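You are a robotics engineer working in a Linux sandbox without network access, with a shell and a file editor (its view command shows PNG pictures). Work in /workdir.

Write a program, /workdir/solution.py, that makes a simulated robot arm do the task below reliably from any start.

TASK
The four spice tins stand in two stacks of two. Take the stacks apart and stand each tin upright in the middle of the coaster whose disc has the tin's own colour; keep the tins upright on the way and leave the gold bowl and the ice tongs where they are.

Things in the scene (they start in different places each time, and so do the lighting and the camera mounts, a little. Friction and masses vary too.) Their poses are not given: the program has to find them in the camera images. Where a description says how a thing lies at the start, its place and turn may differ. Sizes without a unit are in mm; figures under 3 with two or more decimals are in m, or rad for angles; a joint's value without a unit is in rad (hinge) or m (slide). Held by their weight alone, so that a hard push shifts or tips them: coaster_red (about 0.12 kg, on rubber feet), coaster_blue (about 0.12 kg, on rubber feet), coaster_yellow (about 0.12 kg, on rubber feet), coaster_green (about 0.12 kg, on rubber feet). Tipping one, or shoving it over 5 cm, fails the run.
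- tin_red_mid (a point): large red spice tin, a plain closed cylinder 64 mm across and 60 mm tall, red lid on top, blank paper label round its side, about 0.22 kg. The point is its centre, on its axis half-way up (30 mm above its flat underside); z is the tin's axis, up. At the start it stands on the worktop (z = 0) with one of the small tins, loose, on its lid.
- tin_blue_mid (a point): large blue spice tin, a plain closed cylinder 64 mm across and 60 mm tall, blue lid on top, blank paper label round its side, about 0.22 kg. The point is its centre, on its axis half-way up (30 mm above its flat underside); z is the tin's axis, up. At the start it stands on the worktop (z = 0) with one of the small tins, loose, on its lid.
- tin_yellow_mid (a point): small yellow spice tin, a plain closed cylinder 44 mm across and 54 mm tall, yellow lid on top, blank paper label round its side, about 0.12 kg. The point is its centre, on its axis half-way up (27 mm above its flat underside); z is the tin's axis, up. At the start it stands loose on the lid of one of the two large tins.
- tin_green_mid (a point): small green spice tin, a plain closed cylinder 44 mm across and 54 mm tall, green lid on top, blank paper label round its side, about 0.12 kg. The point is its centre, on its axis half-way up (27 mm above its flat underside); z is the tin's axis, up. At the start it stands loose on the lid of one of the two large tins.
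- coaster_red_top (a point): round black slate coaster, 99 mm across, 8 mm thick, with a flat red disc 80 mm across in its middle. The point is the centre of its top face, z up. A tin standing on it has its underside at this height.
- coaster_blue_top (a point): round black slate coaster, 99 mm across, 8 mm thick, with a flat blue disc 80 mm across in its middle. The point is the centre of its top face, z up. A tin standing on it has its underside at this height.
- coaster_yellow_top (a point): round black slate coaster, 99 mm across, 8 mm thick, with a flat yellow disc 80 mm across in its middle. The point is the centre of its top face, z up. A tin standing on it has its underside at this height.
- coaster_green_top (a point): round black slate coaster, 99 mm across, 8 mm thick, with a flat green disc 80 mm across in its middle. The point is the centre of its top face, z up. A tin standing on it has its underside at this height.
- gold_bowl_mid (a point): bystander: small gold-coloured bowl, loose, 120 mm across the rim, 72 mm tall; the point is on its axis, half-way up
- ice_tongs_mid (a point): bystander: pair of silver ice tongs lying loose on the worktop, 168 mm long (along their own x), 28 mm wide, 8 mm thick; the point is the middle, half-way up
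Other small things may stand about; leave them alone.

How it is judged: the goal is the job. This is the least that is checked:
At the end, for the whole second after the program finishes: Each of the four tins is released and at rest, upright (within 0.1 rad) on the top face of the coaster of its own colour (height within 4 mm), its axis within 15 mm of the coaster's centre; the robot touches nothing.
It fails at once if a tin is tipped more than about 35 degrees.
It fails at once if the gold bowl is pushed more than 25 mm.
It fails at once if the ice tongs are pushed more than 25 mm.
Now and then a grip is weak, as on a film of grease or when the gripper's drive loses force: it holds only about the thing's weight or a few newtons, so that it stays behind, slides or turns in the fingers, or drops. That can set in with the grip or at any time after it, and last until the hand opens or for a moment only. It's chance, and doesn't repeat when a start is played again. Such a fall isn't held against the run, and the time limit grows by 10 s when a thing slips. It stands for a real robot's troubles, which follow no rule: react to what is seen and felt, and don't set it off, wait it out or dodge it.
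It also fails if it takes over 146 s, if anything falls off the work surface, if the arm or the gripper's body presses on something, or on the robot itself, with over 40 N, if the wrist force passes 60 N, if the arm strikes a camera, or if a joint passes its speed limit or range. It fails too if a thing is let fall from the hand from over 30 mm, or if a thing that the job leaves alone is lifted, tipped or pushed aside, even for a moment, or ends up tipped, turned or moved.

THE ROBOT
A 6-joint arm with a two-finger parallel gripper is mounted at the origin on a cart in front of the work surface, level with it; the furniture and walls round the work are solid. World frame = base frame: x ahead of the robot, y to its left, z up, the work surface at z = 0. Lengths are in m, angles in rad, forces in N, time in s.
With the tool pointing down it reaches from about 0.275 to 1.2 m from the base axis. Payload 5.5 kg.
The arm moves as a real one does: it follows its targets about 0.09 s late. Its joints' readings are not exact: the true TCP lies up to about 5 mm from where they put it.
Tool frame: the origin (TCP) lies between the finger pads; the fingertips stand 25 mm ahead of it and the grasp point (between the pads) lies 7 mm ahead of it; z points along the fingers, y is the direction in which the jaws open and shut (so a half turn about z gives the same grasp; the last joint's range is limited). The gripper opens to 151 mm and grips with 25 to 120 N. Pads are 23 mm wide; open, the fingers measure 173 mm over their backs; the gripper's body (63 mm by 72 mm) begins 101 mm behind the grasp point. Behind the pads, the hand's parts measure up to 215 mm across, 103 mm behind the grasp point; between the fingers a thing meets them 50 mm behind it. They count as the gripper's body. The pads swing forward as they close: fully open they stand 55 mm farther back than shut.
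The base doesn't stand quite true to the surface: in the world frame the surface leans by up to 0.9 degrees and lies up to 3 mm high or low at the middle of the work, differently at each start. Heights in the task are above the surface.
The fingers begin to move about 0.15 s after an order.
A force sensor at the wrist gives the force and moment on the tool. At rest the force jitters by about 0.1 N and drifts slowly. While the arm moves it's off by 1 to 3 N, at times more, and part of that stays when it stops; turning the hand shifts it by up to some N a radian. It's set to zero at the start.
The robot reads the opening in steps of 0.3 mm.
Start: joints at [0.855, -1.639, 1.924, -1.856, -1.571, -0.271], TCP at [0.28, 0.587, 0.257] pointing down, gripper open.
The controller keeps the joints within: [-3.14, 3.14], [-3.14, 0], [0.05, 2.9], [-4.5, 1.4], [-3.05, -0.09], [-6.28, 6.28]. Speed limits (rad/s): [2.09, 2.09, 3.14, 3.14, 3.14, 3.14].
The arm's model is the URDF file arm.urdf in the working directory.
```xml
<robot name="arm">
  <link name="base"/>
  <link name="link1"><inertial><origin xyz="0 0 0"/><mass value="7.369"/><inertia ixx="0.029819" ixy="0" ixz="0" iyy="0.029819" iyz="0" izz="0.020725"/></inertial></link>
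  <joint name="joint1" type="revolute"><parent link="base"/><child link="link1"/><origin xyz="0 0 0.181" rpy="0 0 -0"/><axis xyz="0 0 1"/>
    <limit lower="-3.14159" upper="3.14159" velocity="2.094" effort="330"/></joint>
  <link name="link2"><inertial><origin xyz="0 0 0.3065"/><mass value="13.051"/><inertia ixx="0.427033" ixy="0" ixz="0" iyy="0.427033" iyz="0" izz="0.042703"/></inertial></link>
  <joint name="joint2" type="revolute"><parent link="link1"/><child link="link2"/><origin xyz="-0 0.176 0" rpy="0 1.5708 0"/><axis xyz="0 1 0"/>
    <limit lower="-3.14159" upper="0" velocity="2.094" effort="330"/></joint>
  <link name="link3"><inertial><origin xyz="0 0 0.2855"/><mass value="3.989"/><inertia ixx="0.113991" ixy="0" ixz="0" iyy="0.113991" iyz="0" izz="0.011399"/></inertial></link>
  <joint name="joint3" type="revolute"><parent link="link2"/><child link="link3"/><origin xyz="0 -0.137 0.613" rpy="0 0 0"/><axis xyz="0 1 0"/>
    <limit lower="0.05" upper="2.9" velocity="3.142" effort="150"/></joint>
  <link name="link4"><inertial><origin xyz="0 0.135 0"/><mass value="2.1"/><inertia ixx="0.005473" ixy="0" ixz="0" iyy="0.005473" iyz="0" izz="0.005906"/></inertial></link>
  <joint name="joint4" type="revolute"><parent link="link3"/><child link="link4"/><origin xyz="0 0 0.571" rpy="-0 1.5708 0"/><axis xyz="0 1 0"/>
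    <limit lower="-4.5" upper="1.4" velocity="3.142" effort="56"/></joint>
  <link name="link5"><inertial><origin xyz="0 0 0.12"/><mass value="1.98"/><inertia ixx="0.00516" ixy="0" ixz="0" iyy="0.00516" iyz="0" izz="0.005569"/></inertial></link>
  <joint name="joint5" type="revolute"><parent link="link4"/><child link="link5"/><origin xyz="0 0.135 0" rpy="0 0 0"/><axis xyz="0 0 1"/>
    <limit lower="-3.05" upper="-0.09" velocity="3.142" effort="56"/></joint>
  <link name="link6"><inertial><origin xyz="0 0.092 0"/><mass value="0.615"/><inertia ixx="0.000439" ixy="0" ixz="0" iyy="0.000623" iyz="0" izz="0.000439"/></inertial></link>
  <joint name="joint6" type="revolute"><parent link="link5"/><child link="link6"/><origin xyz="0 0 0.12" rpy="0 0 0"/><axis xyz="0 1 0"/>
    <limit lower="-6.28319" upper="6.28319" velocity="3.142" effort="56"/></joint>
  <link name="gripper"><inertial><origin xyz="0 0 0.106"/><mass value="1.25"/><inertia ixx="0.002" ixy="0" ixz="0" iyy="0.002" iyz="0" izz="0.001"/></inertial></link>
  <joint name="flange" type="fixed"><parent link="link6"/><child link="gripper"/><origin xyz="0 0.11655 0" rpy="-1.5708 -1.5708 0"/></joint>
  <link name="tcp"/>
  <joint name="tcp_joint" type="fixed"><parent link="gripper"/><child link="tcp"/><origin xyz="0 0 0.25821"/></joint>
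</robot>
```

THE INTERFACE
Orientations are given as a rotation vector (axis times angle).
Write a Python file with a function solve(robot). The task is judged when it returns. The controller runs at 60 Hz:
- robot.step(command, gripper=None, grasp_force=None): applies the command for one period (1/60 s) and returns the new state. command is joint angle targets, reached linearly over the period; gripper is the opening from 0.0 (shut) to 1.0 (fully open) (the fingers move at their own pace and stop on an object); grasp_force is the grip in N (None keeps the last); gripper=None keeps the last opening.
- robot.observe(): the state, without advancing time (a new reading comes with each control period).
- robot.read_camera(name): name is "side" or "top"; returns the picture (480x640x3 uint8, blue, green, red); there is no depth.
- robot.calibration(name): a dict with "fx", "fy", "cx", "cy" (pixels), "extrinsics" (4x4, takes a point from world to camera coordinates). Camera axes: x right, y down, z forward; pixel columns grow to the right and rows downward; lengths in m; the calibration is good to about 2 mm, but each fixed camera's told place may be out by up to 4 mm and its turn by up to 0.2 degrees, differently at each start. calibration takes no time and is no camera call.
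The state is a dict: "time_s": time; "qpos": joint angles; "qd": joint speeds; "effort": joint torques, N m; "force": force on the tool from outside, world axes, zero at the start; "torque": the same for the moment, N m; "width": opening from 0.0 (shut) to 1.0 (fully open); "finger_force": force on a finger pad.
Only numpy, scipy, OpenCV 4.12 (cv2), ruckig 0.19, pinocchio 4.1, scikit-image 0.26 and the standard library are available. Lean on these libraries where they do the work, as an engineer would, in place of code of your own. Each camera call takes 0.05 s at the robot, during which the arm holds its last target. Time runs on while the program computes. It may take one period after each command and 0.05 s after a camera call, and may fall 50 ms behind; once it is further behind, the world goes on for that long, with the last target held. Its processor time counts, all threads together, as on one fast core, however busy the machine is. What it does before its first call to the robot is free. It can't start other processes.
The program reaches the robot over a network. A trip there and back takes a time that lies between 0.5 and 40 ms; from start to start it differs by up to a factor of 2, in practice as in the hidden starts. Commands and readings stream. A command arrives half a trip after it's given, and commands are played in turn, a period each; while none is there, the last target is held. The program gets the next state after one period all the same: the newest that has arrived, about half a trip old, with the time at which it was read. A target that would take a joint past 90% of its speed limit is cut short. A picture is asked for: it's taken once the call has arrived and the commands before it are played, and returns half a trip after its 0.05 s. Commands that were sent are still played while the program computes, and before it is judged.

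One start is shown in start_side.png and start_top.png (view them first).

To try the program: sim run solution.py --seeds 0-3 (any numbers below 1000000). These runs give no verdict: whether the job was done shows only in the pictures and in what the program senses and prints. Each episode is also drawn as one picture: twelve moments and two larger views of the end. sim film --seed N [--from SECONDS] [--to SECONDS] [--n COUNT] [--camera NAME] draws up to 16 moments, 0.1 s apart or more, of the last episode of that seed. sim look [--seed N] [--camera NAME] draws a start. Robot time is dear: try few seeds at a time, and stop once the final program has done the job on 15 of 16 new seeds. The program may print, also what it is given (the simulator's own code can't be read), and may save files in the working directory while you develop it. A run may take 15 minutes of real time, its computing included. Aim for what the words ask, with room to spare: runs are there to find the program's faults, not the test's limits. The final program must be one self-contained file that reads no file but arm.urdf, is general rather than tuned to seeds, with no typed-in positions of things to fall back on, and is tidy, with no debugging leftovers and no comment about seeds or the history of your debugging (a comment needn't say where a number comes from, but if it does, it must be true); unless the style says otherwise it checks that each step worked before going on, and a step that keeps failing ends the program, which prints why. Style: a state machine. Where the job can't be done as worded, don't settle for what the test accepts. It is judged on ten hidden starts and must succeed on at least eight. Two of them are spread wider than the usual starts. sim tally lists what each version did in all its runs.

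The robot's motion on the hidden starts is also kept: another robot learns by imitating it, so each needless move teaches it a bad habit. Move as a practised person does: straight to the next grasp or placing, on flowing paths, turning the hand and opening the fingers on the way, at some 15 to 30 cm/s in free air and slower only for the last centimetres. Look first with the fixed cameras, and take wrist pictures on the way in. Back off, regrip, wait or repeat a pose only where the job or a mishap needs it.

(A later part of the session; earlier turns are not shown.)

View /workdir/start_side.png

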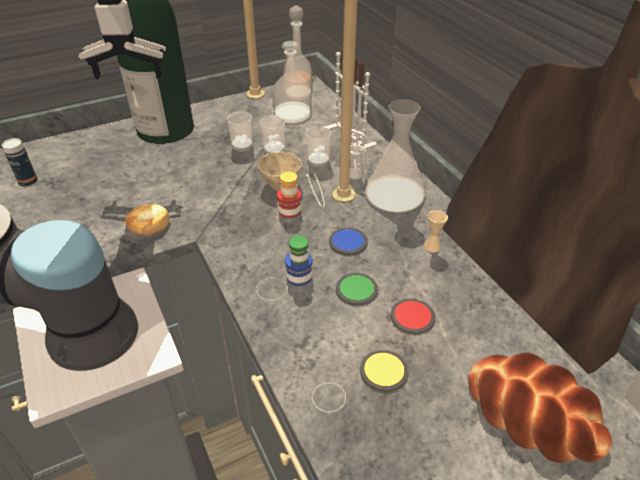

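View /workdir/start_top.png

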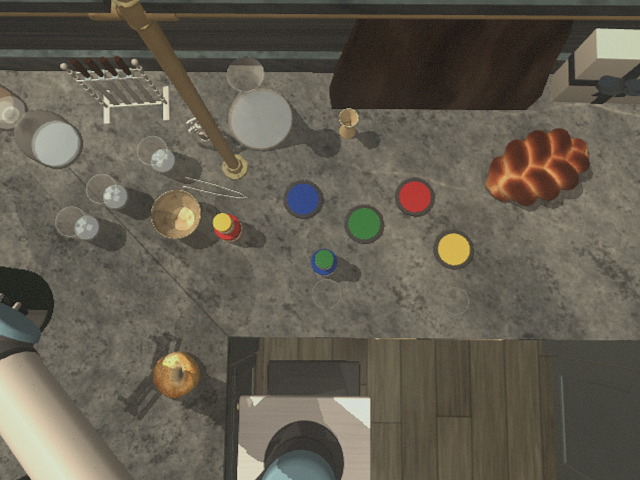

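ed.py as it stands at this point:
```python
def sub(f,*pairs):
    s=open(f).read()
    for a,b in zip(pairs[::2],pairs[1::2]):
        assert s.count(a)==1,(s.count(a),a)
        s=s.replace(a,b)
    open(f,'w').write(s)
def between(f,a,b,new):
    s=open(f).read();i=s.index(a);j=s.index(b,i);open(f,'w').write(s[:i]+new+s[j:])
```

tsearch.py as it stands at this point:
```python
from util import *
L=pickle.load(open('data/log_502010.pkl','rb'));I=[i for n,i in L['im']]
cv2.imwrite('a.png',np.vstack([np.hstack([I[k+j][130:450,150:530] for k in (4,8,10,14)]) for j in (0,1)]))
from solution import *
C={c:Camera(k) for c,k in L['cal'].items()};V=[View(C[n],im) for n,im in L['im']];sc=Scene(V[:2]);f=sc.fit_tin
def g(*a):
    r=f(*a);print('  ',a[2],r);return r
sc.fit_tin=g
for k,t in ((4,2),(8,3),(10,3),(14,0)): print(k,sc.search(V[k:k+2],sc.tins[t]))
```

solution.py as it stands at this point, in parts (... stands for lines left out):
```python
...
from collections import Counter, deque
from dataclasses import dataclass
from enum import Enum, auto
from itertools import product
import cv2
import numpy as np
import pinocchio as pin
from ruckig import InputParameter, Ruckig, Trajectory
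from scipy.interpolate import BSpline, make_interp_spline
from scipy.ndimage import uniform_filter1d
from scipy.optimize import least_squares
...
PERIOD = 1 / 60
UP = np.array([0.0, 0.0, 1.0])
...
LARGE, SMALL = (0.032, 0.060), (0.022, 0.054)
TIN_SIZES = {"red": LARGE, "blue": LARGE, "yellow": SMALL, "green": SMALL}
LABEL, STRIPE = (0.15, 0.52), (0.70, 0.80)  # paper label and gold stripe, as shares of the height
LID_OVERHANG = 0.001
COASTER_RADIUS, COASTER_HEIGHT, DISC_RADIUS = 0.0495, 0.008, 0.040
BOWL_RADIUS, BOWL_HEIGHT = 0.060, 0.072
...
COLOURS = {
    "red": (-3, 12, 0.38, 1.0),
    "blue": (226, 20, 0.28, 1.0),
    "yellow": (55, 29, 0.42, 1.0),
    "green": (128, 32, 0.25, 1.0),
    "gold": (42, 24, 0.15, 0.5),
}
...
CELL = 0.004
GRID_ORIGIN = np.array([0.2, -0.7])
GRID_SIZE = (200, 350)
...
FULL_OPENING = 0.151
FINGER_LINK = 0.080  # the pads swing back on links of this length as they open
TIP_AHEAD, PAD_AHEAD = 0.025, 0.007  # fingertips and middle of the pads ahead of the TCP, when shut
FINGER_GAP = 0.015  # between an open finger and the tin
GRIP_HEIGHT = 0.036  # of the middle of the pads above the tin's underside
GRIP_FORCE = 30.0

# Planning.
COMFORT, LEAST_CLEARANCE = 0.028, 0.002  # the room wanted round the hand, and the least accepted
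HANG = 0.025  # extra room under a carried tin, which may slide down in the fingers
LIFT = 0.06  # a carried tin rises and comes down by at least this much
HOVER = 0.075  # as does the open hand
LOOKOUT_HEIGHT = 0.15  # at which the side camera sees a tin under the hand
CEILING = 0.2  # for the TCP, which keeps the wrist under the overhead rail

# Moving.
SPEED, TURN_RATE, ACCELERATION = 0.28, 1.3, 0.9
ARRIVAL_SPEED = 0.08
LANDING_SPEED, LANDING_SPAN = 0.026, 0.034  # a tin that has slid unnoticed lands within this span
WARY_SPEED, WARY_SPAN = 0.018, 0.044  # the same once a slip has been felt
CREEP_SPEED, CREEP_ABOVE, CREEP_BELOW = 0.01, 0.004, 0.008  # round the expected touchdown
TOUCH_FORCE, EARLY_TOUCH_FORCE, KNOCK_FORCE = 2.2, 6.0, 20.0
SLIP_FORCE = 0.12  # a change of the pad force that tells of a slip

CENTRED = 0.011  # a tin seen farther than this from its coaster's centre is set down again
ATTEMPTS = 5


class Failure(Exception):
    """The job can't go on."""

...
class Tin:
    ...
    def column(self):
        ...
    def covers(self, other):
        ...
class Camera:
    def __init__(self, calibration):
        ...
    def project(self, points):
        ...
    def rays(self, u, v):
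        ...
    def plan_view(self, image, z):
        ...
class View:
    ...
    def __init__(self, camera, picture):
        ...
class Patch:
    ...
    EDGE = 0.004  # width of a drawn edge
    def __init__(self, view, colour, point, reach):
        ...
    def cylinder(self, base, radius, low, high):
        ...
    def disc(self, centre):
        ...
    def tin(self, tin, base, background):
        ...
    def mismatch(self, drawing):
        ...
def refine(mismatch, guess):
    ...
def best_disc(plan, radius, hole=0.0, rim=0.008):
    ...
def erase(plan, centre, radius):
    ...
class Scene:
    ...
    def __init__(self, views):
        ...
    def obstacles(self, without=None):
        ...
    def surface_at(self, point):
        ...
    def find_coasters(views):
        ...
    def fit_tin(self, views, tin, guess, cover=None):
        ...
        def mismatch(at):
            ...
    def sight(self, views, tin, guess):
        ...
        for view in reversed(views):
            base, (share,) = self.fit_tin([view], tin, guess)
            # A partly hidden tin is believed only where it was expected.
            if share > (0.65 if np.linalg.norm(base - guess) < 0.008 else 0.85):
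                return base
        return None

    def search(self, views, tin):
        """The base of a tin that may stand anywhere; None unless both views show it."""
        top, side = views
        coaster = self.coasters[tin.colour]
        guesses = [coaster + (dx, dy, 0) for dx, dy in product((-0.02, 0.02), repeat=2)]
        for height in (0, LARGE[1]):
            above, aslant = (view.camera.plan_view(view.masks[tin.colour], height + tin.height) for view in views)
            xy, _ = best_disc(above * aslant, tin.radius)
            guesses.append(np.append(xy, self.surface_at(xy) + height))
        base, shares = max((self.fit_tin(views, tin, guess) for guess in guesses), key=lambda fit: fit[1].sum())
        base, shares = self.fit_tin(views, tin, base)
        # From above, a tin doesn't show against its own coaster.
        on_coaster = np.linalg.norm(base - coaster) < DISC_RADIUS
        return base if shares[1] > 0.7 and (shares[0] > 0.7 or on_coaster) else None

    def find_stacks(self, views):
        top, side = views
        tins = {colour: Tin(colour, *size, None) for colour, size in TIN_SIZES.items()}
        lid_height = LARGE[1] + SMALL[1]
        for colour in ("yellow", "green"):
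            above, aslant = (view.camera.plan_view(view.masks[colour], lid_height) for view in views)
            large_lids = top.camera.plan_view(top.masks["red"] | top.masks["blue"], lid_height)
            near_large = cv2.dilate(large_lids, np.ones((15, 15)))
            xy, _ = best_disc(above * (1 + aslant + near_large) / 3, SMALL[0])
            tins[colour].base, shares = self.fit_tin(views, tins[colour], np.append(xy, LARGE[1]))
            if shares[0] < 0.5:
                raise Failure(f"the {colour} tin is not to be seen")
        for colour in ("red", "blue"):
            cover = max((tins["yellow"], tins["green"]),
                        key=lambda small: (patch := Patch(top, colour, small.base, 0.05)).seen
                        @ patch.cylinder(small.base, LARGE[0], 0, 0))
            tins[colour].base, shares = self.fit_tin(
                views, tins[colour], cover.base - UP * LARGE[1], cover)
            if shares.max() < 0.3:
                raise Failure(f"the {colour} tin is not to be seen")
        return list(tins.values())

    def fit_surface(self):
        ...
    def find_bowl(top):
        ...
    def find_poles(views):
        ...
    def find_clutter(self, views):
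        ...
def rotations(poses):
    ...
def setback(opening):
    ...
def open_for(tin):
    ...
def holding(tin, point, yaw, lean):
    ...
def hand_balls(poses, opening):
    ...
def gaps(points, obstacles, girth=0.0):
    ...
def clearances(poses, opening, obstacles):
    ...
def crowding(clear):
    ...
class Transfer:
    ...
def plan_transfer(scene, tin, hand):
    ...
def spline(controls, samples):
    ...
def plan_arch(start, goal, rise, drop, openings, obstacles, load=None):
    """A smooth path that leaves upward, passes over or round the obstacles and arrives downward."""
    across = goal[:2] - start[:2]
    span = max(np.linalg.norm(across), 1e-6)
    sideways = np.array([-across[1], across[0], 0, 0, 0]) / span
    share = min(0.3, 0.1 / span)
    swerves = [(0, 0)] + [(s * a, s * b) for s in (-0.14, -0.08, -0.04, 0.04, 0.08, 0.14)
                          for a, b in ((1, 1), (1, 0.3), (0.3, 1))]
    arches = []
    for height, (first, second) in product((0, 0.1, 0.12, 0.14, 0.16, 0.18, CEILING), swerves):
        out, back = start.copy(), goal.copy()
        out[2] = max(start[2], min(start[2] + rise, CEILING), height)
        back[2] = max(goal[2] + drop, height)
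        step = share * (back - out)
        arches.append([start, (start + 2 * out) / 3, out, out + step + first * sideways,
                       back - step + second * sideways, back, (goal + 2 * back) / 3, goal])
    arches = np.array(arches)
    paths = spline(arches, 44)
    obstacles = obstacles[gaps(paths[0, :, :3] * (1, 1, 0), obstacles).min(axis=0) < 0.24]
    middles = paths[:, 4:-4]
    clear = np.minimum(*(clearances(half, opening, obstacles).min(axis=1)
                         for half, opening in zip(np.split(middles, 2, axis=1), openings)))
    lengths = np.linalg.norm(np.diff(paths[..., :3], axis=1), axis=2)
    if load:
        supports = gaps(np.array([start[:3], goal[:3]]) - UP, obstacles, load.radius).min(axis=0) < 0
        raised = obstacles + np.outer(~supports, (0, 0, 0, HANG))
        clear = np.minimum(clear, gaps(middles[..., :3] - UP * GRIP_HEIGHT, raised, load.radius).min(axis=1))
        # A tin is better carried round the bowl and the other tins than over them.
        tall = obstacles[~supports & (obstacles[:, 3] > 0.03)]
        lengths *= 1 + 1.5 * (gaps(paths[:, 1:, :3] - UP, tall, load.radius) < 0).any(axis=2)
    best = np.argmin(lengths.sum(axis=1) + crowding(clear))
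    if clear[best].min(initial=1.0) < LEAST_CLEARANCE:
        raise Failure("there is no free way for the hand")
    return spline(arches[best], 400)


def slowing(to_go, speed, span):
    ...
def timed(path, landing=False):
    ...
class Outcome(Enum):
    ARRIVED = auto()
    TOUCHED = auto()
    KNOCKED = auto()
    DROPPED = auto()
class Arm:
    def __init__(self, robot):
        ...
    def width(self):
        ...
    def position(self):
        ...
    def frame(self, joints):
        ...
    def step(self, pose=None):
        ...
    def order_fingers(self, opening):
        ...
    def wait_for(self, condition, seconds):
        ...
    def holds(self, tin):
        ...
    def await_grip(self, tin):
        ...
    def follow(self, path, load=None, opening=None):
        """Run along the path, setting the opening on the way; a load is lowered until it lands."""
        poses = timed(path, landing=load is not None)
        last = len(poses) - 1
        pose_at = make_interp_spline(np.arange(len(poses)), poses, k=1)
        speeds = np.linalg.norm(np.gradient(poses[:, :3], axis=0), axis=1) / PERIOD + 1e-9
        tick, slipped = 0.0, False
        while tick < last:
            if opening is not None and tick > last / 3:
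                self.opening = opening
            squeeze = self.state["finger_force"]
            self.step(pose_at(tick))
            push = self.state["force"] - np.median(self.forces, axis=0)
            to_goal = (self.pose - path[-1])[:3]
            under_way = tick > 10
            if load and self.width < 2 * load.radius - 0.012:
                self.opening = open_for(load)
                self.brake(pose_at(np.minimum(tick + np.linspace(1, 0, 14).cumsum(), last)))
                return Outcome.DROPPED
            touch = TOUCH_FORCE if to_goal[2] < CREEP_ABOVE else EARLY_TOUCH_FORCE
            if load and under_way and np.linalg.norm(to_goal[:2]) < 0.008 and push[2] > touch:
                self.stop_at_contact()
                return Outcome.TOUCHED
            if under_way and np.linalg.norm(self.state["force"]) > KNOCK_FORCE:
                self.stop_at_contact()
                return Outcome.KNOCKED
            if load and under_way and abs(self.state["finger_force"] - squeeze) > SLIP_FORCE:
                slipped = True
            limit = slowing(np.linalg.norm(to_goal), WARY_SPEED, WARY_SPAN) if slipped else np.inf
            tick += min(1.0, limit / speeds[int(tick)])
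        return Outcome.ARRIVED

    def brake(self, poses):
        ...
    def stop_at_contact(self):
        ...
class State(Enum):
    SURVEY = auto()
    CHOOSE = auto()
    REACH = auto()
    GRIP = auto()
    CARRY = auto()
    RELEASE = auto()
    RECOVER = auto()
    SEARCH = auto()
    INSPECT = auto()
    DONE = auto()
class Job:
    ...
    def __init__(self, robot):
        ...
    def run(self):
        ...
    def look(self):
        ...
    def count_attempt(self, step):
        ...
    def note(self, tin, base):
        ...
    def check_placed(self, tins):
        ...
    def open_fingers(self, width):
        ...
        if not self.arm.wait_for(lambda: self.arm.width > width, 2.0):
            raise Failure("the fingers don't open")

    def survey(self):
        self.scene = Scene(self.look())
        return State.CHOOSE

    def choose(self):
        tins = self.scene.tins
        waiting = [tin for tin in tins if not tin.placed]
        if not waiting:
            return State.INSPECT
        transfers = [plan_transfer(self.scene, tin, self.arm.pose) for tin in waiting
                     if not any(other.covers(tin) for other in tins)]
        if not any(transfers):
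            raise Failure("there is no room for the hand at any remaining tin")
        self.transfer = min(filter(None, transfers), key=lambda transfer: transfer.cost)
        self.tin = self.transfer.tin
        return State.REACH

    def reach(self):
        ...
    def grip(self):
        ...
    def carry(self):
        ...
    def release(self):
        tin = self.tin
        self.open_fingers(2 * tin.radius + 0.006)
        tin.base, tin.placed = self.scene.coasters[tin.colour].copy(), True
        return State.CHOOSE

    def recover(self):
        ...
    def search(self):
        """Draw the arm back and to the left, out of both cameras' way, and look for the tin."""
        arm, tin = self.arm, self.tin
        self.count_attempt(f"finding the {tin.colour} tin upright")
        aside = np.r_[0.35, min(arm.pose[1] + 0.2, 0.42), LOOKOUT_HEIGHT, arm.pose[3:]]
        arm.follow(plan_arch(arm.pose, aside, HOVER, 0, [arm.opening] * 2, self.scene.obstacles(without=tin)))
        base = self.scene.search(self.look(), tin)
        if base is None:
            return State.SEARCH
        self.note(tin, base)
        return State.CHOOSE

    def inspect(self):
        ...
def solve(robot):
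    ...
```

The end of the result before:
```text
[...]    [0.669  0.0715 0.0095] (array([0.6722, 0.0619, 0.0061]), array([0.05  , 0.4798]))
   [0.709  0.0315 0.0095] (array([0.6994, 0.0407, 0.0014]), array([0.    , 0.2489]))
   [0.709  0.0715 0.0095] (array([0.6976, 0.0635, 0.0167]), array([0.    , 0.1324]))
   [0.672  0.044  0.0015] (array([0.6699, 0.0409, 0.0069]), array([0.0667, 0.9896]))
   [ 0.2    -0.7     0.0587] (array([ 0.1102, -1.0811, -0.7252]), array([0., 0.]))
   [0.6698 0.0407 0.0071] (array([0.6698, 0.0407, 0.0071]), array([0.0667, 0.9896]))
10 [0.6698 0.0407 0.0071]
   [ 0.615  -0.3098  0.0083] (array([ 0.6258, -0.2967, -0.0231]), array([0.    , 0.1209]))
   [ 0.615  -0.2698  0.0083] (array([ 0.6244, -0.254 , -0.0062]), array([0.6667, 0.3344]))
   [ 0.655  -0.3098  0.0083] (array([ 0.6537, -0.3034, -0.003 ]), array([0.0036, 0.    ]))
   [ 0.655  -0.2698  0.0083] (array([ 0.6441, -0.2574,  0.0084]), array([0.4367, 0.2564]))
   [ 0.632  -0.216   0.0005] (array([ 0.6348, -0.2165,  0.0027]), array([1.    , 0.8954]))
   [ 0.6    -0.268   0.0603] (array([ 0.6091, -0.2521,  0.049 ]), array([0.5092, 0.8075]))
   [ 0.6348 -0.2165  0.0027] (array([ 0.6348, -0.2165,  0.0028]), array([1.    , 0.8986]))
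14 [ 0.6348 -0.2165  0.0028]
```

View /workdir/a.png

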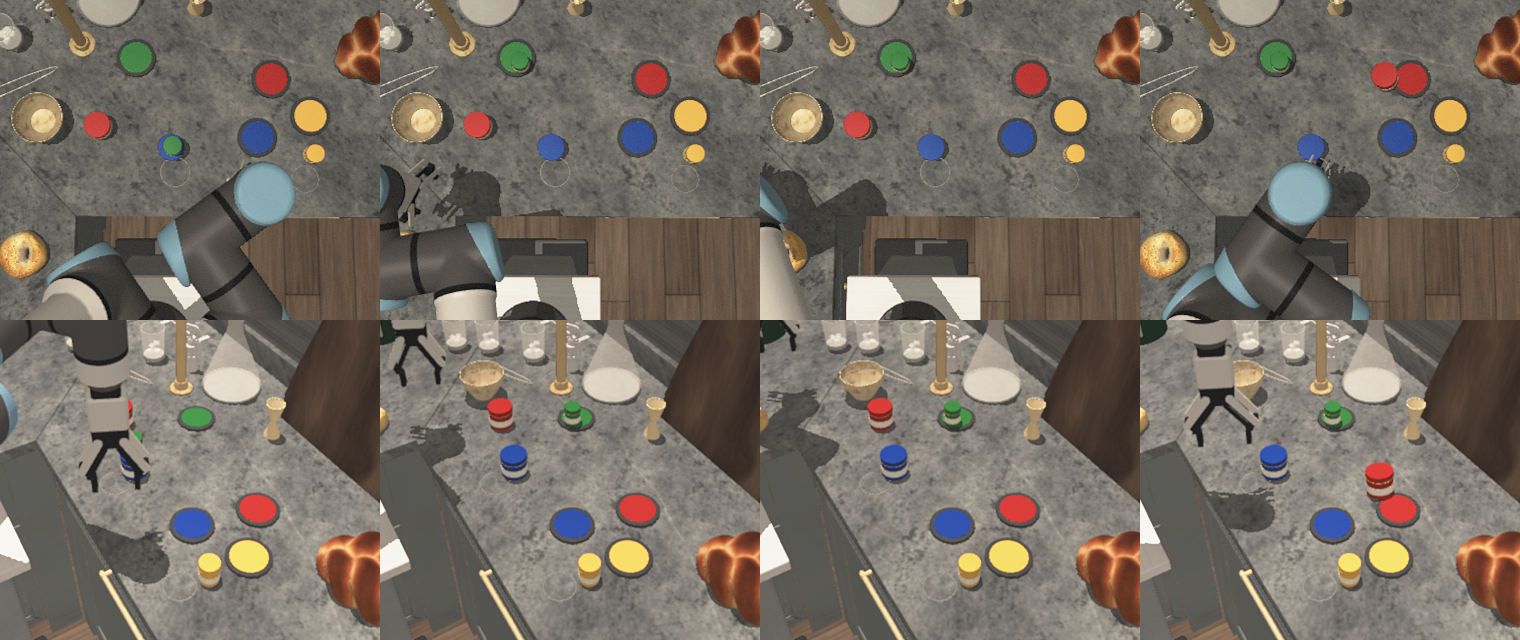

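```bash
cd /workdir; python3 - <<'E'
from ed import *
f='solution.py'
between(f,"    def search(self, views","    def find_stacks",'''    def search(self, views, tin, near):
        """The base of a tin that stands somewhere round a point; None if it is not seen upright."""
        coaster = self.coasters[tin.colour]
        above, aslant = (view.camera.plan_view(view.masks[tin.colour], tin.height) for view in views)
        far = np.ones_like(above)
        erase(far, near, 0.25)
        xy, _ = best_disc(above * aslant * (1 - far), tin.radius)
        guesses = [np.append(xy, self.surface_at(xy))]
        guesses += [coaster + (dx, dy, 0) for dx, dy in product((-0.015, 0.015), repeat=2)]
        guesses += [other.base + UP * other.height for other in self.tins if other.radius > tin.radius]

        def rated(guess):
            base, (from_top, from_side) = self.fit_tin(views, tin, guess)
            if base[2] < self.surface_at(base) - 0.006:
                return base, 0.0
            # From above, a tin doesn't show against its own coaster.
            on_coaster = np.linalg.norm(base - coaster) < DISC_RADIUS
            return base, from_side if on_coaster else (from_top + from_side) / 2

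        best, _ = max(map(rated, guesses), key=lambda fit: fit[1])
        base, share = rated(best)
        return base if share > 0.72 else None

''')
sub(f,"""        aside = np.r_[0.35,""","""        aside = np.r_[LOOKOUT_X,""","min(arm.pose[1] + 0.2, 0.42)","min(arm.pose[1] + 0.2, LOOKOUT_MAX_Y)",
"CEILING = 0.2","LOOKOUT_X, LOOKOUT_MAX_Y = 0.35, 0.42  # the line to which the hand draws back for a search\nCEILING = 0.2",
"self.scene.search(self.look(), tin)","self.scene.search(self.look(), tin, near=tin.base)",
"""                return State.CHOOSE
        return State.SEARCH
""","""                return State.CHOOSE
        tin.base = np.append(self.arm.pose[:2], 0)
        return State.SEARCH
""",
"min(filter(None, transfers), key=lambda transfer: transfer.cost)","min(filter(None, transfers),\n                            key=lambda transfer: (transfer.tin is not self.tin, transfer.cost))",
"    def choose(self):\n",'    def choose(self):\n        """Take up the tin that was just lost, or else the nearest and easiest uncovered one."""\n',
"(-0.14, -0.08, -0.04, 0.04, 0.08, 0.14)","(-0.22, -0.14, -0.08, -0.04, 0.04, 0.08, 0.14, 0.22)","< 0.24]","< 0.3]",
"CENTRED = 0.011","CENTRED = 0.010",
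"""            if load and under_way and abs(self.state["finger_force"] - squeeze) > SLIP_FORCE:
""","""            if load and under_way and not slipped and abs(self.state["finger_force"] - squeeze) > SLIP_FORCE:
                print(f"The {load.colour} tin has moved in the fingers; it will be lowered warily.")
""")
sub('tsearch.py',"sc.tins[t]))","sc.tins[t],sc.coasters[sc.tins[t].colour]))","sc.fit_tin=g","")
E
export OPENBLAS_NUM_THREADS=1; python3 tsearch.py; python3 twide.py; sed -n 1,75p solution.py; sed -n '/- planning/,$p' solution.py
```

```text
4 [ 0.4453 -0.3844 -0.0005]
8 [0.6697 0.0404 0.0073]
10 [0.6699 0.0408 0.0069]
14 [ 0.6348 -0.2165  0.0028]
[[ 9.3951 15.0566 15.1473 15.1775 15.223  15.2801 15.3045]
 [ 0.      0.      0.      0.      0.      6.     12.    ]]
"""Unstack four spice tins and stand each on the coaster of its own colour.

The two fixed cameras find the tins, the coasters and whatever stands in the way. Each
move is the shortest of a family of arches that keeps a model of the hand clear of those
things. A state machine (class Job) runs the moves and checks them by touch and sight.

A hand pose is (x, y, z, yaw, lean): the TCP, the turn about the vertical and the lean
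about the jaw axis. The jaw axis stays level, so a leaning hand still holds a tin upright.
"""
from collections import Counter, deque
from dataclasses import dataclass
from enum import Enum, auto
from itertools import product

import cv2
import numpy as np
import pinocchio as pin
from ruckig import InputParameter, Ruckig, Trajectory
from scipy.interpolate import BSpline, make_interp_spline
from scipy.ndimage import uniform_filter1d
from scipy.optimize import least_squares

cv2.setNumThreads(1)

PERIOD = 1 / 60
UP = np.array([0.0, 0.0, 1.0])

# Things: (radius, height) in metres.
LARGE, SMALL = (0.032, 0.060), (0.022, 0.054)
TIN_SIZES = {"red": LARGE, "blue": LARGE, "yellow": SMALL, "green": SMALL}
LABEL, STRIPE = (0.15, 0.52), (0.70, 0.80)  # paper label and gold stripe, as shares of the height
LID_OVERHANG = 0.001
COASTER_RADIUS, COASTER_HEIGHT, DISC_RADIUS = 0.0495, 0.008, 0.040
BOWL_RADIUS, BOWL_HEIGHT = 0.060, 0.072

# Colours after white balance: (hue, hue tolerance, least and greatest saturation).
COLOURS = {
    "red": (-3, 12, 0.38, 1.0),
    "blue": (226, 20, 0.28, 1.0),
    "yellow": (55, 29, 0.42, 1.0),
    "green": (128, 32, 0.25, 1.0),
    "gold": (42, 24, 0.15, 0.5),
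}

# The plan-view grid on which the pictures are searched: rows run along y, columns along x.
CELL = 0.004
GRID_ORIGIN = np.array([0.2, -0.7])
GRID_SIZE = (200, 350)

# The hand.
FULL_OPENING = 0.151
FINGER_LINK = 0.080  # the pads swing back on links of this length as they open
TIP_AHEAD, PAD_AHEAD = 0.025, 0.007  # fingertips and middle of the pads ahead of the TCP, when shut
FINGER_GAP = 0.015  # between an open finger and the tin
GRIP_HEIGHT = 0.036  # of the middle of the pads above the tin's underside
GRIP_FORCE = 30.0

# Planning.
COMFORT, LEAST_CLEARANCE = 0.028, 0.002  # the room wanted round the hand, and the least accepted
HANG = 0.025  # extra room under a carried tin, which may slide down in the fingers
LIFT = 0.06  # a carried tin rises and comes down by at least this much
HOVER = 0.075  # as does the open hand
LOOKOUT_HEIGHT = 0.15  # at which the side camera sees a tin under the hand
LOOKOUT_X, LOOKOUT_MAX_Y = 0.35, 0.42  # the line to which the hand draws back for a search
CEILING = 0.2  # for the TCP, which keeps the wrist under the overhead rail

# Moving.
SPEED, TURN_RATE, ACCELERATION = 0.28, 1.3, 0.9
ARRIVAL_SPEED = 0.08
LANDING_SPEED, LANDING_SPAN = 0.026, 0.034  # a tin that has slid unnoticed lands within this span
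WARY_SPEED, WARY_SPAN = 0.018, 0.044  # the same once a slip has been felt
CREEP_SPEED, CREEP_ABOVE, CREEP_BELOW = 0.01, 0.004, 0.008  # round the expected touchdown
TOUCH_FORCE, EARLY_TOUCH_FORCE, KNOCK_FORCE = 2.2, 6.0, 20.0
SLIP_FORCE = 0.12  # a change of the pad force that tells of a slip

# -------------------------------------------------------------------------- planning

def rotations(poses):
    """The tool's rotation matrices for an array of poses."""
    yaw, lean = poses[..., 3], poses[..., 4]
    ahead = np.stack([np.cos(yaw) * np.sin(lean), np.sin(yaw) * np.sin(lean), -np.cos(lean)], axis=-1)
    jaw = np.stack([np.sin(yaw), -np.cos(yaw), np.zeros_like(yaw)], axis=-1)
    return np.stack([np.cross(jaw, ahead), jaw, ahead], axis=-1)


def setback(opening):
    return FINGER_LINK - np.sqrt(FINGER_LINK ** 2 - (opening / 2) ** 2)


def open_for(tin):
    return 2 * (tin.radius + FINGER_GAP)


def holding(tin, point, yaw, lean):
    """The poses at which the pads, shut on the tin, have their middle at the point."""
    poses = np.stack(np.broadcast_arrays(*point, yaw, lean), axis=-1)
    poses[..., :3] -= (PAD_AHEAD - setback(2 * tin.radius)) * rotations(poses)[..., 2]
    return poses


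def hand_balls(poses, opening):
    """Centres and radii of balls that fill the fingers, the gripper's body and the wrist."""
    tip, half = TIP_AHEAD - setback(opening), opening / 2
    finger = [(x, half + 0.006, tip - 0.005, 0.006) for x in (-0.006, 0.006)]
    finger += [(0, half + 0.017, tip - back, 0.017) for back in (0.052, 0.075, 0.098)]
    finger += [(0, half / 2 + 0.017, -0.1, 0.018)]
    body = [(0, 0, -back, 0.046) for back in (0.125, 0.18, 0.25, 0.33, 0.41)]
    balls = np.array(finger + [(x, -y, z, r) for x, y, z, r in finger] + body)
    turn = rotations(poses)
    centres = poses[..., None, :3] + balls[:, :3] @ turn.swapaxes(-1, -2)

    joint6 = poses[..., :3] - 0.375 * turn[..., 2]
    pan = np.arctan2(joint6[..., 1], joint6[..., 0]) - np.arcsin(
        0.174 / np.maximum(np.hypot(joint6[..., 0], joint6[..., 1]), 0.174))
    axis4 = np.stack([-np.sin(pan), np.cos(pan), np.zeros_like(pan)], axis=-1)
    axis5 = np.cross(turn[..., 2], axis4)
    joint5 = joint6 - 0.12 * axis5 / np.linalg.norm(axis5, axis=-1, keepdims=True)
    wrist = np.stack([joint5 + along * axis4 for along in (0.01, -0.07, -0.145)], axis=-2)
    return np.concatenate([centres, wrist], axis=-2), np.append(balls[:, 3], [0.06] * 3)


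def gaps(points, obstacles, girth=0.0):
    """Signed distance to each obstacle from each point, or from a level disc round it."""
    x, y, z = np.moveaxis(points.astype(np.float32), -1, 0)[..., None]
    ox, oy, radius, top = obstacles.astype(np.float32).T
    beside, above = np.sqrt((x - ox) ** 2 + (y - oy) ** 2) - radius - girth, z - top
    return np.where((beside > 0) & (above > 0), np.sqrt(beside ** 2 + above ** 2), np.maximum(beside, above))


def clearances(poses, opening, obstacles):
    """Distance to each obstacle from the hand at each pose."""
    centres, radii = hand_balls(poses, opening)
    return (gaps(centres, obstacles) - radii[:, None].astype(np.float32)).min(axis=-2)


def crowding(clear):
    """The cost of coming close to things, as the length of detour that it is worth avoiding."""
    return 1.5 * (np.maximum(1 - clear / COMFORT, 0) ** 3).sum(axis=-1)


@dataclass
class Transfer:
    tin: Tin
    pick: np.ndarray
    place: np.ndarray
    cost: float


def plan_transfer(scene, tin, hand):
    """The turn and lean that give most room at both ends for least turning; None if there is no room."""
    obstacles = scene.obstacles(without=tin)
    if gaps(scene.coasters[tin.colour] + UP * 0.02, obstacles, tin.radius).min() < LEAST_CLEARANCE:
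        return None
    yaws = hand[3] + np.radians(np.arange(-200, 201, 8))
    yaws = yaws[np.abs(yaws) < 4.5]
    leans = np.radians(np.arange(-24, 25, 6))[:, None]
    picks, places = (holding(tin, base + UP * GRIP_HEIGHT, yaws, leans)
                     for base in (tin.base, scene.coasters[tin.colour]))
    at_pick, at_place = (clearances(poses, open_for(tin), obstacles) for poses in (picks, places))
    cost = ((crowding(at_pick) + 0.04 * np.abs(yaws - hand[3]) + 0.4 * np.abs(leans))[:, :, None]
            + crowding(at_place)[:, None, :] + 0.05 * np.abs(yaws[:, None] - yaws))
    lean, i, j = np.unravel_index(cost.argmin(), cost.shape)
    if min(at_pick[lean, i].min(), at_place[lean, j].min()) < LEAST_CLEARANCE:
        return None
    return Transfer(tin, picks[lean, i], places[lean, j],
                    cost.min() + np.linalg.norm(tin.base[:2] - hand[:2]))


def spline(controls, samples):
    count = controls.shape[-2]
    knots = np.r_[0, 0, 0, np.linspace(0, 1, count - 2), 1, 1, 1]
    return BSpline.design_matrix(np.linspace(0, 1, samples), knots, 3).toarray() @ controls


def plan_arch(start, goal, rise, drop, openings, obstacles, load=None):
    """A smooth path that leaves upward, passes over or round the obstacles and arrives downward."""
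    across = goal[:2] - start[:2]
    span = max(np.linalg.norm(across), 1e-6)
    sideways = np.array([-across[1], across[0], 0, 0, 0]) / span
    share = min(0.3, 0.1 / span)
    swerves = [(0, 0)] + [(s * a, s * b) for s in (-0.22, -0.14, -0.08, -0.04, 0.04, 0.08, 0.14, 0.22)
                          for a, b in ((1, 1), (1, 0.3), (0.3, 1))]
    arches = []
    for height, (first, second) in product((0, 0.1, 0.12, 0.14, 0.16, 0.18, CEILING), swerves):
        out, back = start.copy(), goal.copy()
        out[2] = max(start[2], min(start[2] + rise, CEILING), height)
        back[2] = max(goal[2] + drop, height)
        step = share * (back - out)
        arches.append([start, (start + 2 * out) / 3, out, out + step + first * sideways,
                       back - step + second * sideways, back, (goal + 2 * back) / 3, goal])
    arches = np.array(arches)
    paths = spline(arches, 44)
    obstacles = obstacles[gaps(paths[0, :, :3] * (1, 1, 0), obstacles).min(axis=0) < 0.3]
    middles = paths[:, 4:-4]
    clear = np.minimum(*(clearances(half, opening, obstacles).min(axis=1)
                         for half, opening in zip(np.split(middles, 2, axis=1), openings)))
    lengths = np.linalg.norm(np.diff(paths[..., :3], axis=1), axis=2)
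    if load:
        supports = gaps(np.array([start[:3], goal[:3]]) - UP, obstacles, load.radius).min(axis=0) < 0
        raised = obstacles + np.outer(~supports, (0, 0, 0, HANG))
        clear = np.minimum(clear, gaps(middles[..., :3] - UP * GRIP_HEIGHT, raised, load.radius).min(axis=1))
        # A tin is better carried round the bowl and the other tins than over them.
        tall = obstacles[~supports & (obstacles[:, 3] > 0.03)]
        lengths *= 1 + 1.5 * (gaps(paths[:, 1:, :3] - UP, tall, load.radius) < 0).any(axis=2)
    best = np.argmin(lengths.sum(axis=1) + crowding(clear))
    if clear[best].min(initial=1.0) < LEAST_CLEARANCE:
        raise Failure("there is no free way for the hand")
    return spline(arches[best], 400)


def slowing(to_go, speed, span):
    """A speed limit that tapers to the given speed for the last span of the way."""
    return speed + 8 * np.maximum(to_go - span, 0)


def timed(path, landing=False):
    """The path as one pose per period, slower in bends and at the end; a landing ends in a creep."""
    if landing:
        below = path[-1] - (0, 0, CREEP_BELOW, 0, 0)
        path = np.vstack([path, np.linspace(path[-1], below, 10)[1:]])
    steps = np.diff(path, axis=0)
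    lengths = np.linalg.norm(steps[:, :3], axis=1) + 1e-9
    to_go = lengths.sum() - lengths.cumsum()
    bend = np.linalg.norm(np.gradient(steps[:, :3] / lengths[:, None], axis=0), axis=1) / lengths
    speed = np.clip(np.sqrt(ACCELERATION / (bend + 1e-9)), 0.04, SPEED)
    if landing:
        speed = np.minimum(speed, slowing(to_go, LANDING_SPEED, CREEP_BELOW + LANDING_SPAN))
        speed = np.minimum(speed, slowing(to_go, CREEP_SPEED, CREEP_BELOW + CREEP_ABOVE))
    else:
        speed = np.minimum(speed, slowing(to_go, ARRIVAL_SPEED, 0.02))
    energy = 2 * ACCELERATION * to_go
    speeding_up = np.minimum.accumulate(speed ** 2 + energy) - energy
    slowing_down = np.minimum.accumulate((speed ** 2 - energy)[::-1])[::-1] + energy
    speed = np.sqrt(np.minimum(speeding_up, slowing_down))
    turning = np.linalg.norm(steps[:, 3:] * (1, 2), axis=1) / TURN_RATE
    clock = np.append(0, np.maximum(lengths / speed, turning).cumsum())

    # Ruckig eases the path's own clock in and out.
    request, ease = InputParameter(1), Trajectory(1)
    request.current_position, request.target_position = [0.0], [clock[-1]]
    request.max_velocity, request.max_acceleration, request.max_jerk = [1.0], [3.5], [30.0]
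    Ruckig(1).calculate(request, ease)
    ticks = [ease.at_time(t)[0][0] for t in np.arange(0, ease.duration + PERIOD, PERIOD)]
    poses = np.column_stack([np.interp(ticks, clock, column) for column in path.T])
    return uniform_filter1d(poses, 5, axis=0, mode="nearest")


# ---------------------------------------------------------------------------- moving

class Outcome(Enum):
    ARRIVED = auto()
    TOUCHED = auto()
    KNOCKED = auto()
    DROPPED = auto()


class Arm:
    def __init__(self, robot):
        self.model = pin.buildModelFromUrdf("arm.urdf")
        self.data = self.model.createData()
        self.tcp = self.model.getFrameId("tcp")
        self.robot = robot
        self.state = robot.observe()
        self.joints = np.array(self.state["qpos"])
        self.opening = self.width
        self.correction = np.zeros(3)  # from a place as the cameras tell it to the same as the joints do
        self.forces = deque([self.state["force"]], maxlen=12)
        frame = self.frame(self.joints)
        self.pose = np.r_[frame.translation, np.arctan2(frame.rotation[1, 0], frame.rotation[0, 0]), 0]

    @property
    def width(self):
        return self.state["width"] * FULL_OPENING

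    @property
    def position(self):
        return self.frame(self.state["qpos"]).translation - self.correction

    def frame(self, joints):
        pin.framesForwardKinematics(self.model, self.data, np.asarray(joints))
        return self.data.oMf[self.tcp]

    def step(self, pose=None):
        if pose is not None:
            self.pose = np.array(pose)
            target = pin.SE3(rotations(self.pose), self.pose[:3] + self.correction)
            for _ in range(2):
                error = pin.log6(self.frame(self.joints).actInv(target)).vector
                jacobian = pin.computeFrameJacobian(self.model, self.data, self.joints, self.tcp)
                self.joints = self.joints + np.linalg.solve(jacobian, error)
        self.state = self.robot.step(self.joints, min(self.opening / FULL_OPENING, 1.0), GRIP_FORCE)
        self.forces.append(self.state["force"])

    def order_fingers(self, opening):
        self.opening = opening
        self.step()

    def wait_for(self, condition, seconds):
        for _ in range(round(seconds / PERIOD)):
            self.step()
            if condition():
                return True
        return False

    def holds(self, tin):
        return abs(self.width - 2 * tin.radius) < 0.005

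    def await_grip(self, tin):
        """Wait for the closing fingers to grip the tin firmly.

        The nearer pad meets the tin first and pushes it to the middle. The opening at that
        moment tells by how much the hand is off along the jaws, and corrects all later moves.
        """
        jaw = rotations(self.pose)[:, 1]
        miss = None
        for _ in range(round(0.7 / PERIOD)):
            self.step()
            push = jaw @ (self.forces[-1] - self.forces[-3])
            if miss is None and abs(push) > 0.8 and self.width < open_for(tin) - 0.003:
                miss = np.sign(push) * max(self.width / 2 - tin.radius, 0) * jaw
            if self.holds(tin) and self.state["finger_force"] > 0.8 * GRIP_FORCE:
                if miss is not None:
                    self.correction += miss
                    self.pose[:3] -= miss
                return True
        return False

    def follow(self, path, load=None, opening=None):
        """Run along the path, setting the opening on the way; a load is lowered until it lands."""
        poses = timed(path, landing=load is not None)
        last = len(poses) - 1
        pose_at = make_interp_spline(np.arange(len(poses)), poses, k=1)
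        speeds = np.linalg.norm(np.gradient(poses[:, :3], axis=0), axis=1) / PERIOD + 1e-9
        tick, slipped = 0.0, False
        while tick < last:
            if opening is not None and tick > last / 3:
                self.opening = opening
            squeeze = self.state["finger_force"]
            self.step(pose_at(tick))
            push = self.state["force"] - np.median(self.forces, axis=0)
            to_goal = (self.pose - path[-1])[:3]
            under_way = tick > 10
            if load and self.width < 2 * load.radius - 0.012:
                self.opening = open_for(load)
                self.brake(pose_at(np.minimum(tick + np.linspace(1, 0, 14).cumsum(), last)))
                return Outcome.DROPPED
            touch = TOUCH_FORCE if to_goal[2] < CREEP_ABOVE else EARLY_TOUCH_FORCE
            if load and under_way and np.linalg.norm(to_goal[:2]) < 0.008 and push[2] > touch:
                self.stop_at_contact()
                return Outcome.TOUCHED
            if under_way and np.linalg.norm(self.state["force"]) > KNOCK_FORCE:
                self.stop_at_contact()
                return Outcome.KNOCKED
            if load and under_way and not slipped and abs(self.state["finger_force"] - squeeze) > SLIP_FORCE:
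                print(f"The {load.colour} tin has moved in the fingers; it will be lowered warily.")
                slipped = True
            limit = slowing(np.linalg.norm(to_goal), WARY_SPEED, WARY_SPAN) if slipped else np.inf
            tick += min(1.0, limit / speeds[int(tick)])
        return Outcome.ARRIVED

    def brake(self, poses):
        """Come to rest along the poses, but rising clear of what has left the fingers."""
        level = max(self.pose[2], self.position[2])
        poses[:, 2] = np.maximum(poses[:, 2], level + 0.012 * np.sin(np.linspace(0.1, np.pi / 2, len(poses))))
        for pose in poses:
            self.step(pose)

    def stop_at_contact(self):
        """Take the target back to where the lagging arm is, so that it doesn't press on."""
        self.step(np.append(self.position, self.pose[3:]))


# --------------------------------------------------------------------------- the job

class State(Enum):
    SURVEY = auto()
    CHOOSE = auto()
    REACH = auto()
    GRIP = auto()
    CARRY = auto()
    RELEASE = auto()
    RECOVER = auto()
    SEARCH = auto()
    INSPECT = auto()
    DONE = auto()


class Job:
    """Each state has a method of its name, which does one step, checks it and returns the next state."""

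    def __init__(self, robot):
        self.robot = robot
        self.arm = Arm(robot)
        self.cameras = {name: Camera(robot.calibration(name)) for name in ("top", "side")}
        self.scene = self.transfer = self.tin = None
        self.attempts = Counter()

    def run(self):
        state = State.SURVEY
        try:
            while state is not State.DONE:
                state = getattr(self, state.name.lower())()
            print("Done: all four tins stand on their coasters.")
        except Failure as failure:
            print(f"Stopped in {state.name}: {failure}.")

    def look(self):
        return [View(camera, self.robot.read_camera(name)) for name, camera in self.cameras.items()]

    def count_attempt(self, step):
        self.attempts[step] += 1
        if self.attempts[step] > ATTEMPTS:
            raise Failure(f"{step} failed {ATTEMPTS} times")

    def note(self, tin, base):
        """Record where a tin has been seen."""
        offset = np.linalg.norm((base - self.scene.coasters[tin.colour])[:2])
        tin.base = base
        tin.placed = tin.confirmed = offset < CENTRED
        print(f"The {tin.colour} tin stands {1000 * offset:.1f} mm from its coaster's centre.")

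    def check_placed(self, tins):
        views = self.look() if tins else None
        for tin in tins:
            base = self.scene.sight(views, tin, tin.base)
            if base is not None:
                self.note(tin, base)

    def open_fingers(self, width):
        """Order the fingers open, and wait until they have passed the width."""
        self.arm.order_fingers(open_for(self.tin))
        if not self.arm.wait_for(lambda: self.arm.width > width, 2.0):
            raise Failure("the fingers don't open")

    def survey(self):
        self.scene = Scene(self.look())
        return State.CHOOSE

    def choose(self):
        """Take up the tin that was just lost, or else the nearest and easiest uncovered one."""
        tins = self.scene.tins
        waiting = [tin for tin in tins if not tin.placed]
        if not waiting:
            return State.INSPECT
        transfers = [plan_transfer(self.scene, tin, self.arm.pose) for tin in waiting
                     if not any(other.covers(tin) for other in tins)]
        if not any(transfers):
            raise Failure("there is no room for the hand at any remaining tin")
        self.transfer = min(filter(None, transfers),
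                            key=lambda transfer: (transfer.tin is not self.tin, transfer.cost))
        self.tin = self.transfer.tin
        return State.REACH

    def reach(self):
        arm, tin, pick = self.arm, self.tin, self.transfer.pick
        self.count_attempt(f"fetching the {tin.colour} tin")
        if np.linalg.norm((pick - arm.pose)[:2]) < FINGER_GAP / 2 and np.allclose(pick[3:], arm.pose[3:], atol=0.1):
            path = np.linspace(arm.pose, pick, 50)
        else:
            rise = np.clip(GRIP_HEIGHT + COASTER_HEIGHT + HOVER - arm.pose[2], 0, HOVER)
            path = plan_arch(arm.pose, pick, rise, HOVER, (arm.opening, open_for(tin)), self.scene.obstacles())
        if arm.follow(path, opening=open_for(tin)) is Outcome.ARRIVED:
            return State.GRIP
        print(f"The hand met something on the way to the {tin.colour} tin.")
        return State.SEARCH

    def grip(self):
        arm, tin = self.arm, self.tin
        self.count_attempt(f"gripping the {tin.colour} tin")
        arm.order_fingers(0.0)
        self.check_placed([other for other in self.scene.tins if other.placed and not other.confirmed])
        if arm.await_grip(tin):
            return State.CARRY
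        print(f"No firm grip on the {tin.colour} tin.")
        between_fingers = arm.holds(tin)
        self.open_fingers(open_for(tin) - 0.003)
        return State.GRIP if between_fingers else State.SEARCH

    def carry(self):
        arm, tin = self.arm, self.tin
        self.count_attempt(f"carrying the {tin.colour} tin")
        path = plan_arch(arm.pose, self.transfer.place, LIFT, LIFT, [2 * tin.radius] * 2,
                         self.scene.obstacles(without=tin), load=tin)
        outcome = arm.follow(path, load=tin)
        if outcome is Outcome.DROPPED:
            print(f"The {tin.colour} tin has slipped out of the fingers.")
            return State.RECOVER
        if outcome is Outcome.KNOCKED:
            print(f"The {tin.colour} tin met something on the way.")
            return State.CARRY
        if outcome is Outcome.ARRIVED:
            print(f"The {tin.colour} tin is down, but its landing was not felt.")
        return State.RELEASE

    def release(self):
        tin = self.tin
        self.open_fingers(2 * tin.radius + 0.006)
        tin.base, tin.placed = self.scene.coasters[tin.colour].copy(), True
        return State.CHOOSE

    def recover(self):
        """See, without moving, whether the lost tin has stayed behind or landed on its coaster."""
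        tin = self.tin
        self.open_fingers(open_for(tin) - 0.003)
        views = self.look()
        for place in (tin.base, self.scene.coasters[tin.colour]):
            base = self.scene.sight(views, tin, place)
            if base is not None and np.linalg.norm(base - place) < 0.008:
                self.note(tin, base)
                return State.CHOOSE
        tin.base = np.append(self.arm.pose[:2], 0)
        return State.SEARCH

    def search(self):
        """Draw the arm back and to the left, out of both cameras' way, and look for the tin."""
        arm, tin = self.arm, self.tin
        self.count_attempt(f"finding the {tin.colour} tin upright")
        aside = np.r_[LOOKOUT_X, min(arm.pose[1] + 0.2, LOOKOUT_MAX_Y), LOOKOUT_HEIGHT, arm.pose[3:]]
        arm.follow(plan_arch(arm.pose, aside, HOVER, 0, [arm.opening] * 2, self.scene.obstacles(without=tin)))
        base = self.scene.search(self.look(), tin, near=tin.base)
        if base is None:
            return State.SEARCH
        self.note(tin, base)
        return State.CHOOSE

    def inspect(self):
        """Lift the hand clear of the last tin and look at all four."""
        arm, tins = self.arm, self.scene.tins
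        lift = LOOKOUT_HEIGHT - arm.pose[2]
        if lift > 0.005:
            arm.follow(np.linspace(arm.pose, arm.pose + (0, 0, lift, 0, 0), 50))
        self.check_placed(tins)
        if not all(tin.placed for tin in tins):
            return State.CHOOSE
        self.tin = next((tin for tin in tins if not tin.confirmed), None)
        return State.SEARCH if self.tin else State.DONE


def solve(robot):
    Job(robot).run()
```

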